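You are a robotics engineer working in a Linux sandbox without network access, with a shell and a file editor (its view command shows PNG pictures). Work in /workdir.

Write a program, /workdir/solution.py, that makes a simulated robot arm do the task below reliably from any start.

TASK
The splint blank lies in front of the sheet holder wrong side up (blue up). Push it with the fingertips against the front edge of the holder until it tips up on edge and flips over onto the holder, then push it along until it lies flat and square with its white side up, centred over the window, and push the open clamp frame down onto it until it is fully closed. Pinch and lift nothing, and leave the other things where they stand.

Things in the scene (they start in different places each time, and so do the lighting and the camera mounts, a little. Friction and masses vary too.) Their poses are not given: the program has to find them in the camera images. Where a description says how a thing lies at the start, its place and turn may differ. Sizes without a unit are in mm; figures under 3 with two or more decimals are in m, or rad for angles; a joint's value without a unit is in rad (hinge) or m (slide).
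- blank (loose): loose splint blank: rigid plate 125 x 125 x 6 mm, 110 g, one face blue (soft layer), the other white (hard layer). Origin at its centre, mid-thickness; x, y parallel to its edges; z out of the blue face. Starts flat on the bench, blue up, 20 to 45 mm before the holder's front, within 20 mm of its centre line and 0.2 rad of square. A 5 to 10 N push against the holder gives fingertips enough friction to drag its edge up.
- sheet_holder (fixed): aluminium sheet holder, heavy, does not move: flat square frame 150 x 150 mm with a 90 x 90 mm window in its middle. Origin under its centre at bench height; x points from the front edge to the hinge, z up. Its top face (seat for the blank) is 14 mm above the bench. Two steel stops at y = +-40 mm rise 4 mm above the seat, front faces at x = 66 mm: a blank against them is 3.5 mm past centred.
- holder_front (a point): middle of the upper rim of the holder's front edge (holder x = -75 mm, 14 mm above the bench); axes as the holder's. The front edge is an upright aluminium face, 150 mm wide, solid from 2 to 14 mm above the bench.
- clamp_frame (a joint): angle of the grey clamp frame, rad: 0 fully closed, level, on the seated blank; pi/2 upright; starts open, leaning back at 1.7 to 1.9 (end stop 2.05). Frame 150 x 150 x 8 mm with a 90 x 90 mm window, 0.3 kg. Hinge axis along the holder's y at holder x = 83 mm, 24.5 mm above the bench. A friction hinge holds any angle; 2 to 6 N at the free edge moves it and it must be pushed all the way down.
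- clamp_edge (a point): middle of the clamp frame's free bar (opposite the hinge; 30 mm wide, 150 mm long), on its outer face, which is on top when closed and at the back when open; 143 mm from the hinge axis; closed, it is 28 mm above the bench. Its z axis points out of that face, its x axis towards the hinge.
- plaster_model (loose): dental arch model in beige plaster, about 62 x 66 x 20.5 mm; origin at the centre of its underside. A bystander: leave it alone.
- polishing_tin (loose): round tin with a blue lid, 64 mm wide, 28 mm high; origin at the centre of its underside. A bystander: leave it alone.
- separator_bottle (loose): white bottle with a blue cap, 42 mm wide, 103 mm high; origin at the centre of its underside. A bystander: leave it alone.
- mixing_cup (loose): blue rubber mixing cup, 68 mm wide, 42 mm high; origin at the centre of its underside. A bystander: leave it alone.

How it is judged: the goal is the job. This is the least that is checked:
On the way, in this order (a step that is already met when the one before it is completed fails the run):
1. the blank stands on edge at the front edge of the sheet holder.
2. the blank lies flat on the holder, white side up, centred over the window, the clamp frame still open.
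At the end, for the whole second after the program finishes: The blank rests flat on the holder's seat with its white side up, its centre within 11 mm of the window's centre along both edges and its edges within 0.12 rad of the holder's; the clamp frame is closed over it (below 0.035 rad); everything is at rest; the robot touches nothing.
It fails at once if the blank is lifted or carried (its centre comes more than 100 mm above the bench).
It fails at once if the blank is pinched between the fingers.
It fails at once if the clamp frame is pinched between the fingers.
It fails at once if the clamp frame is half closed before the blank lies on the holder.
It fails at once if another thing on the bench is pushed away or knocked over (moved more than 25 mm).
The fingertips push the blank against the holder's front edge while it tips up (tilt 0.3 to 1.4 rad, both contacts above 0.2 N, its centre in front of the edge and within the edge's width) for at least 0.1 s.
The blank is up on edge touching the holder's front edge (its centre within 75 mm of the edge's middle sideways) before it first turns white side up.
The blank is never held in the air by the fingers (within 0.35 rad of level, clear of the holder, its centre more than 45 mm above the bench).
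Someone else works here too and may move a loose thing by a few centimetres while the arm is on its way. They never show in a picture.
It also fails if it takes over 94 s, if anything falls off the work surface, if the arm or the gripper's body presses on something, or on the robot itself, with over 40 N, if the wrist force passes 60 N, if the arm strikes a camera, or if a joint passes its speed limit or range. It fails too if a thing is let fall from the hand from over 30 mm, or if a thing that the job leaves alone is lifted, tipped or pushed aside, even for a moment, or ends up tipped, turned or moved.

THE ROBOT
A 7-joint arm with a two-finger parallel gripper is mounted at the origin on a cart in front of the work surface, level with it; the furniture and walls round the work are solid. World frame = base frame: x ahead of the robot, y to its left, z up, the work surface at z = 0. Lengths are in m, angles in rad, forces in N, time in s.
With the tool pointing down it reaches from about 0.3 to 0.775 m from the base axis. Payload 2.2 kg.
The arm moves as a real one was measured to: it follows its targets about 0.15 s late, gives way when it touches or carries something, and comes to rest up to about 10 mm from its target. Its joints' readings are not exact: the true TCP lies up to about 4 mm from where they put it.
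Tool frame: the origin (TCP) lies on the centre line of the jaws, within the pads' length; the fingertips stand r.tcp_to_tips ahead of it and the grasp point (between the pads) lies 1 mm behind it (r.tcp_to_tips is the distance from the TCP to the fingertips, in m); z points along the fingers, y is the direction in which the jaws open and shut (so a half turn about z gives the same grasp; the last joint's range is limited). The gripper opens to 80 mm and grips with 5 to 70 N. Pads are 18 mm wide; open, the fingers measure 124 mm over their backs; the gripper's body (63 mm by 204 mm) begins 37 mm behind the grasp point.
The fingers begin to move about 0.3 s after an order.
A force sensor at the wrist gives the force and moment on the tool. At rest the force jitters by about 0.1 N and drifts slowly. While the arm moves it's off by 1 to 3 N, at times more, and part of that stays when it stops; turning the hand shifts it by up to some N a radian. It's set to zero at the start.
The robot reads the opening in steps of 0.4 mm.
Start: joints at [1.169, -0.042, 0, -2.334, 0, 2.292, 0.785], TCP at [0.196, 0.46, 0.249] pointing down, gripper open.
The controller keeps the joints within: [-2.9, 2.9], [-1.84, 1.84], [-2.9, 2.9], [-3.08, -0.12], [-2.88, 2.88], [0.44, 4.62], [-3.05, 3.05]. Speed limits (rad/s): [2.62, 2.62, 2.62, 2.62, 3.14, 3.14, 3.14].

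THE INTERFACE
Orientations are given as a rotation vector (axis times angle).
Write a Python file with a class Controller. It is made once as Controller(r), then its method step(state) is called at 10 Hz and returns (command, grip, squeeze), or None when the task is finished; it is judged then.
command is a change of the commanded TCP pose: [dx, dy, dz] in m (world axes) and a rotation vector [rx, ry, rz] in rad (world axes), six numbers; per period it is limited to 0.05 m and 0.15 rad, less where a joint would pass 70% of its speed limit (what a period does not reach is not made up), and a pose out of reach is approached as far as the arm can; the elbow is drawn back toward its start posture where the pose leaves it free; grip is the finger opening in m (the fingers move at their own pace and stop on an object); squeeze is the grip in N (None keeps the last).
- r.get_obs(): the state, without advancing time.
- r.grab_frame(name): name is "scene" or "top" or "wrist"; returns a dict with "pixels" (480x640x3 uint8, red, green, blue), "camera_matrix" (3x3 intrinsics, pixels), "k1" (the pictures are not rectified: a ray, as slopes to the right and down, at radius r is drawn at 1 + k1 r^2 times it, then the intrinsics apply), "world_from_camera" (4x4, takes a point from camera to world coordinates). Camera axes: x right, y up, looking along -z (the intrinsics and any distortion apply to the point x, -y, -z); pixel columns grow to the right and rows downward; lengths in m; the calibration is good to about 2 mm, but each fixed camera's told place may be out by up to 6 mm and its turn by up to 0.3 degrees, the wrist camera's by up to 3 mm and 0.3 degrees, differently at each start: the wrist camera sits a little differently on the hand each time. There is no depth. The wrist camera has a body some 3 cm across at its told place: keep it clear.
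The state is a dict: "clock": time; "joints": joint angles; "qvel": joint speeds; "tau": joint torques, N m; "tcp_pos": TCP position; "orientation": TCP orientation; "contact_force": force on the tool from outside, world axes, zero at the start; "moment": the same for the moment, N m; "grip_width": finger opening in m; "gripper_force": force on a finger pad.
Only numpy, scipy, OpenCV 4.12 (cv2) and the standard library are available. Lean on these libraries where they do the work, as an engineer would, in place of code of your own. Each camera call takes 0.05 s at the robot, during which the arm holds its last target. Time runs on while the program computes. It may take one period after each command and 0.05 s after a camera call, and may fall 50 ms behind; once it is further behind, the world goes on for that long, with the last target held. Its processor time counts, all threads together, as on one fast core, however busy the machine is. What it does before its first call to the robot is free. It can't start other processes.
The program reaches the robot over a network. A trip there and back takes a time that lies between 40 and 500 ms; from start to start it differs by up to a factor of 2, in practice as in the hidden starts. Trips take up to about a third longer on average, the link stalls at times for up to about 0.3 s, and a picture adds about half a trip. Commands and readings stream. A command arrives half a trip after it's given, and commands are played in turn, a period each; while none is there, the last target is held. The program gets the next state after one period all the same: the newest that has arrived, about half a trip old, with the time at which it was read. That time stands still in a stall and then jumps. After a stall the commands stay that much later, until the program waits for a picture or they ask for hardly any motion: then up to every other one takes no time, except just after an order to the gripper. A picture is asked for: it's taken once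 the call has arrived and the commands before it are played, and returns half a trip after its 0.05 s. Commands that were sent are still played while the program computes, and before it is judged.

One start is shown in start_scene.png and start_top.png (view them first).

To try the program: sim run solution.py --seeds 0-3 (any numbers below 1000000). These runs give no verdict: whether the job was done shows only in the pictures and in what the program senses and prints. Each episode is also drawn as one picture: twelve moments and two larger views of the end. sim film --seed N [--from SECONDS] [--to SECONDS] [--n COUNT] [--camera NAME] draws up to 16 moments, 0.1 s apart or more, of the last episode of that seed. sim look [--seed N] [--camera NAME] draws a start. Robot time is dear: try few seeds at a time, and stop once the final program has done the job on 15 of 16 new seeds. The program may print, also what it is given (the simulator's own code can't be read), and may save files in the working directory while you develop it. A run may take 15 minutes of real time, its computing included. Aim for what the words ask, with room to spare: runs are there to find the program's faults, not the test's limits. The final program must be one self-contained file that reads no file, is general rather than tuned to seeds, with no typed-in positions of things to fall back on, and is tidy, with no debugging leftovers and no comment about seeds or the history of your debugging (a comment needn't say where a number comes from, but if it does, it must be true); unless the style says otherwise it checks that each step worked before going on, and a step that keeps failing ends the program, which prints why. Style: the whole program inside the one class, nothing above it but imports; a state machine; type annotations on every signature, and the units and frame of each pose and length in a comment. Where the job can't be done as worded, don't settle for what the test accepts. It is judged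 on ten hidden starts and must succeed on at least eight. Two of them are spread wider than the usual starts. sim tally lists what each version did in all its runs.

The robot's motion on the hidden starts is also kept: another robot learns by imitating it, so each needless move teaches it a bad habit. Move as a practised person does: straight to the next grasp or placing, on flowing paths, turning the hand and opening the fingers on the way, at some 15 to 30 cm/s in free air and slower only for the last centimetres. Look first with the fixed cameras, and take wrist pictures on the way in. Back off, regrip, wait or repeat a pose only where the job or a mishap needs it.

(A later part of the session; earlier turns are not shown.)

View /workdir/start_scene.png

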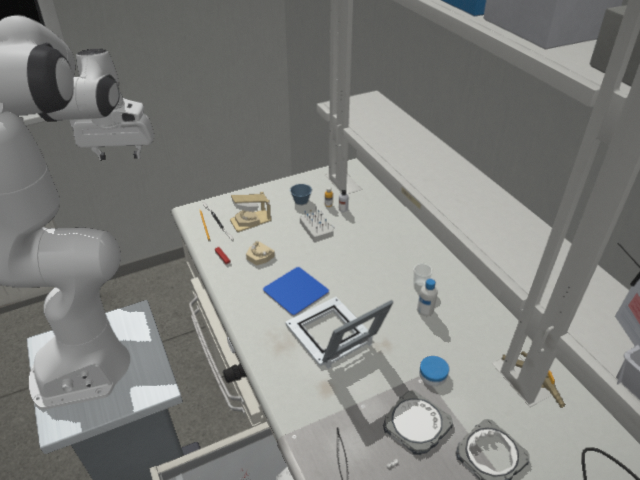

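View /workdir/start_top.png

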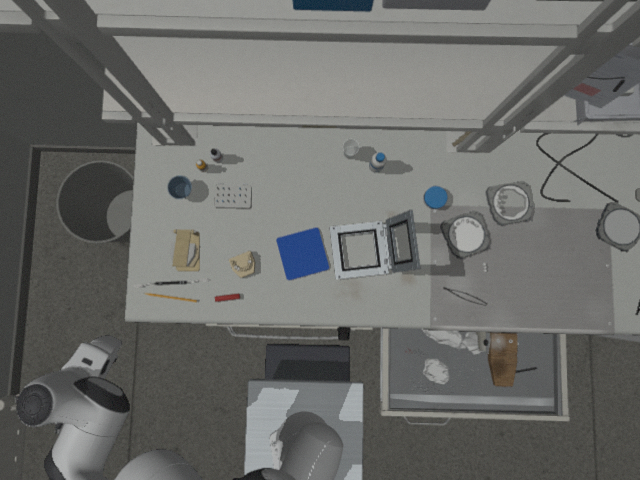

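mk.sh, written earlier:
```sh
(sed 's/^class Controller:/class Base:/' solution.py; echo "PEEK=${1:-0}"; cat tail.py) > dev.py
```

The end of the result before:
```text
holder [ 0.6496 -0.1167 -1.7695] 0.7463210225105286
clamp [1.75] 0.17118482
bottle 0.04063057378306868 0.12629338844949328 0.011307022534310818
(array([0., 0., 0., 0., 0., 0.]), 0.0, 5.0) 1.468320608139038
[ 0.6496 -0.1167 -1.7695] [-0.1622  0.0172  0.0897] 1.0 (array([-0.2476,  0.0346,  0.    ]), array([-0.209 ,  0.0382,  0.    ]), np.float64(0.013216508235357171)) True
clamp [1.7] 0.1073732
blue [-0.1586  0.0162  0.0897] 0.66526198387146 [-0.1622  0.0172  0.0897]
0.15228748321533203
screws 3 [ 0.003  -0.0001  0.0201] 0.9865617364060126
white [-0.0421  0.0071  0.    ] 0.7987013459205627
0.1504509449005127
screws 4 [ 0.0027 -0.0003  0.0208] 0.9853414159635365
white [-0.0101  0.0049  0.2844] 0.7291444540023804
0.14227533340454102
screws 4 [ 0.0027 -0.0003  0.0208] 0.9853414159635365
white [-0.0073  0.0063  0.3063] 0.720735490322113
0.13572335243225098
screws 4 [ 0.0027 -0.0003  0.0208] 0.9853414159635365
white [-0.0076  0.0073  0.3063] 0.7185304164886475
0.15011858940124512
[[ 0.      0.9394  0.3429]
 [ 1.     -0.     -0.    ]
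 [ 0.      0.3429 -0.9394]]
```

```bash
cd /workdir; sh mk.sh 0; sim run dev.py --seeds 0-2
```

```text
seed 0: ran (32.67 s, 0.17 s of it while the program computed)
  peaks (forces smoothed over 0.04 s; joint_speed as a share of its limit): {'wrist_N': 19.18, 'joint_speed': 0.38}
  printed:
    holder [ 0.6496 -0.1167 -1.7695] 0.7463210225105286
    clamp [1.75] 0.17118482
    bottle 0.04063057378306868 0.12629338844949328 0.011307022534310818
    0.0 survey felt [-0.4747 -0.5592  0.2403] F [0. 0. 0.] bz 0.0000 
    0.5 approach felt [-0.4747 -0.5592  0.2403] F [ 0.2  0.1 -0.3] bz 0.0000 trip 0.07
    blue [-0.1586  0.0161  0.0897] 0.6667600870132446 [-0.1622  0.0172  0.0897]
    3.3 land felt [-0.2425 -0.0191  0.1191] F [ 0.8  0.7 -0.8] bz 0.0000 
    scene [-0.1623  0.0168  0.084 ] [-0.1622  0.0172  0.0897]
    5.3 push_to_holder felt [-0.2481  0.0326  0.    ] F [  3.5 -10.3  14.3] bz 0.0028 
    8.0 flip felt [-0.2112  0.0018  0.0011] F [-7.7  1.7 -0.6] bz 0.0028 
    screws 3 [0.002  0.0008 0.0097] 0.9881322071856385
    white [-0.0411  0.0071  0.    ] 0.815214991569519
    11.7 seat felt [-0.0452 -0.0009  0.1315] F [0.3 0.1 0.3] bz 0.0028 
    screws 3 [ 0.0002 -0.0004 -0.0003] 0.9851278155428453
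    white [0.0023 0.0081 0.    ] 0.7235626578330994
    Setback: the blank is not over the window.
    screws 3 [-0.0003  0.0001  0.0007] 0.9869192227079798
    white [0.0033 0.0091 0.    ] 0.776949405670166
    Setback: the blank is not over the window.
    screws 3 [ 0.0002 -0.0001 -0.0021] 0.9860933636663869
    white [0.0036 0.0093 0.    ] 0.8563591241836548
    Setback: the blank is not over the window.
    screws 3 [-0.0001  0.0001  0.0017] 0.9860247689535095
    white [0.0036 0.0104 0.    ] 0.8870615363121033
    Setback: the blank is not over the window.
    Giving up: the blank is not over the window.
    30.1 give_up felt [0.001  0.0079 0.1299] F [-0.2 -1.2  1.8] bz 0.0028 
    end 31.1 data/run_2192226.pk
seed 1: ran (21.13 s, 0.23 s of it while the program computed)
  peaks (forces smoothed over 0.04 s; joint_speed as a share of its limit): {'wrist_N': 20.65, 'joint_speed': 0.29}
  printed:
    holder [ 0.5706 -0.0712 -1.3985] 0.7468798756599426
    clamp [1.74] 0.30000004
    bottle 0.19176300204687752 0.15137934695658808 0.011742089875042439
    0.0 survey felt [-0.5868 -0.2791  0.2403] F [0. 0. 0.] bz 0.0000 
    0.5 approach felt [-0.5868 -0.2791  0.2403] F [ 0.1  0.  -0.1] bz 0.0000 trip 0.07
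    blue [-0.1635 -0.0009 -0.0261] 0.6029761433601379 [-0.1739 -0.0042 -0.0261]
    2.7 land felt [-0.2711 -0.0251  0.1209] F [0.8 1.  0.4] bz 0.0000 
    scene [-0.1737 -0.0043 -0.03  ] [-0.1739 -0.0042 -0.0261]
    4.6 push_to_holder felt [-0.2574 -0.0143  0.    ] F [ 1.  -8.6 16.7] bz 0.0016 
    6.3 flip felt [-0.2091 -0.0127  0.0007] F [-7.4  0.5 -0.3] bz 0.0016 
    screws 4 [ 0.0033 -0.0001  0.0104] 0.9899309542630426
    white [-0.0411  0.003   0.    ] 0.7701290845870972
    10.0 seat felt [-0.0436 -0.007   0.1308] F [ 0.  -0.3 -0.1] bz 0.0016 
    screws 4 [ 0.     -0.0005  0.0026] 0.9916717533333436
    white [0.0033 0.004  0.    ] 0.8697969913482666
    14.1 close_clamp felt [-0.0005  0.003   0.1424] F [-1.   0.3  0.1] bz 0.0016 
    gap 0.0002319972227130089 True [-2.3556 -7.8792 14.803 ]
    Done: the blank is seated white side up and the clamp frame is closed.
    end 19.8 data/run_2192009.pk
seed 2: ran (31.68 s, 0.17 s of it while the program computed)
  peaks (forces smoothed over 0.04 s; joint_speed as a share of its limit): {'wrist_N': 17.58, 'joint_speed': 0.39}
  printed:
    holder [ 0.608  -0.188  -1.7461] 0.7480791211128235
    clamp [1.7] 0.19239843
    bottle -0.011978172199179356 0.13940098945274648 0.011561144143342972
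    0.0 survey felt [-0.5651 -0.5195  0.2403] F [0. 0. 0.] bz 0.0000 
    0.5 approach felt [-0.565  -0.5195  0.2403] F [0.1 0.  0.1] bz 0.0000 trip 0.08
    blue [-0.1597  0.0053 -0.1683] 0.6322392821311951 [-0.1665  0.0075 -0.1683]
    3.4 land felt [-0.2586 -0.0016  0.1205] F [0.7 0.4 0.5] bz 0.0000 
    scene [-0.1666  0.0086 -0.1659] [-0.1665  0.0075 -0.1683]
    5.3 push_to_holder felt [-0.2511  0.0105  0.    ] F [ 2.  -8.5 15.1] bz 0.0023 
    6.9 flip felt [-0.2115 -0.0079  0.0009] F [-8.2  2.3 -0.3] bz 0.0023 
    screws 4 [ 0.0022 -0.0004  0.0113] 0.9833312458554145
    white [-0.0438  0.0012  0.    ] 0.9313851594924927
    10.6 seat felt [-0.0459 -0.0066  0.1309] F [ 0.3  0.2 -0.1] bz 0.0023 
    screws 3 [-0.0001 -0.0002  0.0025] 0.983271884669555
    white [0.0036 0.0083 0.    ] 0.932110071182251
    Setback: the blank is not over the window.
    screws 3 [ 0.     -0.0002 -0.0023] 0.9805167367672352
    white [0.0036 0.0103 0.    ] 0.9582899808883667
    Setback: the blank is not over the window.
    screws 3 [-0.0001  0.0003  0.0025] 0.983271884669555
    white [0.0036 0.0094 0.    ] 0.969139814376831
    Setback: the blank is not over the window.
    screws 3 [ 0.0003 -0.0002 -0.0003] 0.9814097779083494
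    white [0.0036 0.0103 0.    ] 0.9503627419471741
    Setback: the blank is not over the window.
    Giving up: the blank is not over the window.
    29.2 give_up felt [-0.0028  0.0045  0.1378] F [0.2 0.2 1.9] bz 0.0023 
    end 30.2 data/run_2192292.pk
seed 0 drawn, picture: /workdir/pics/film_7_0.png
seed 1 drawn, picture: /workdir/pics/film_7_1.png
seed 2 drawn, picture: /workdir/pics/film_7_2.png
3 run
```

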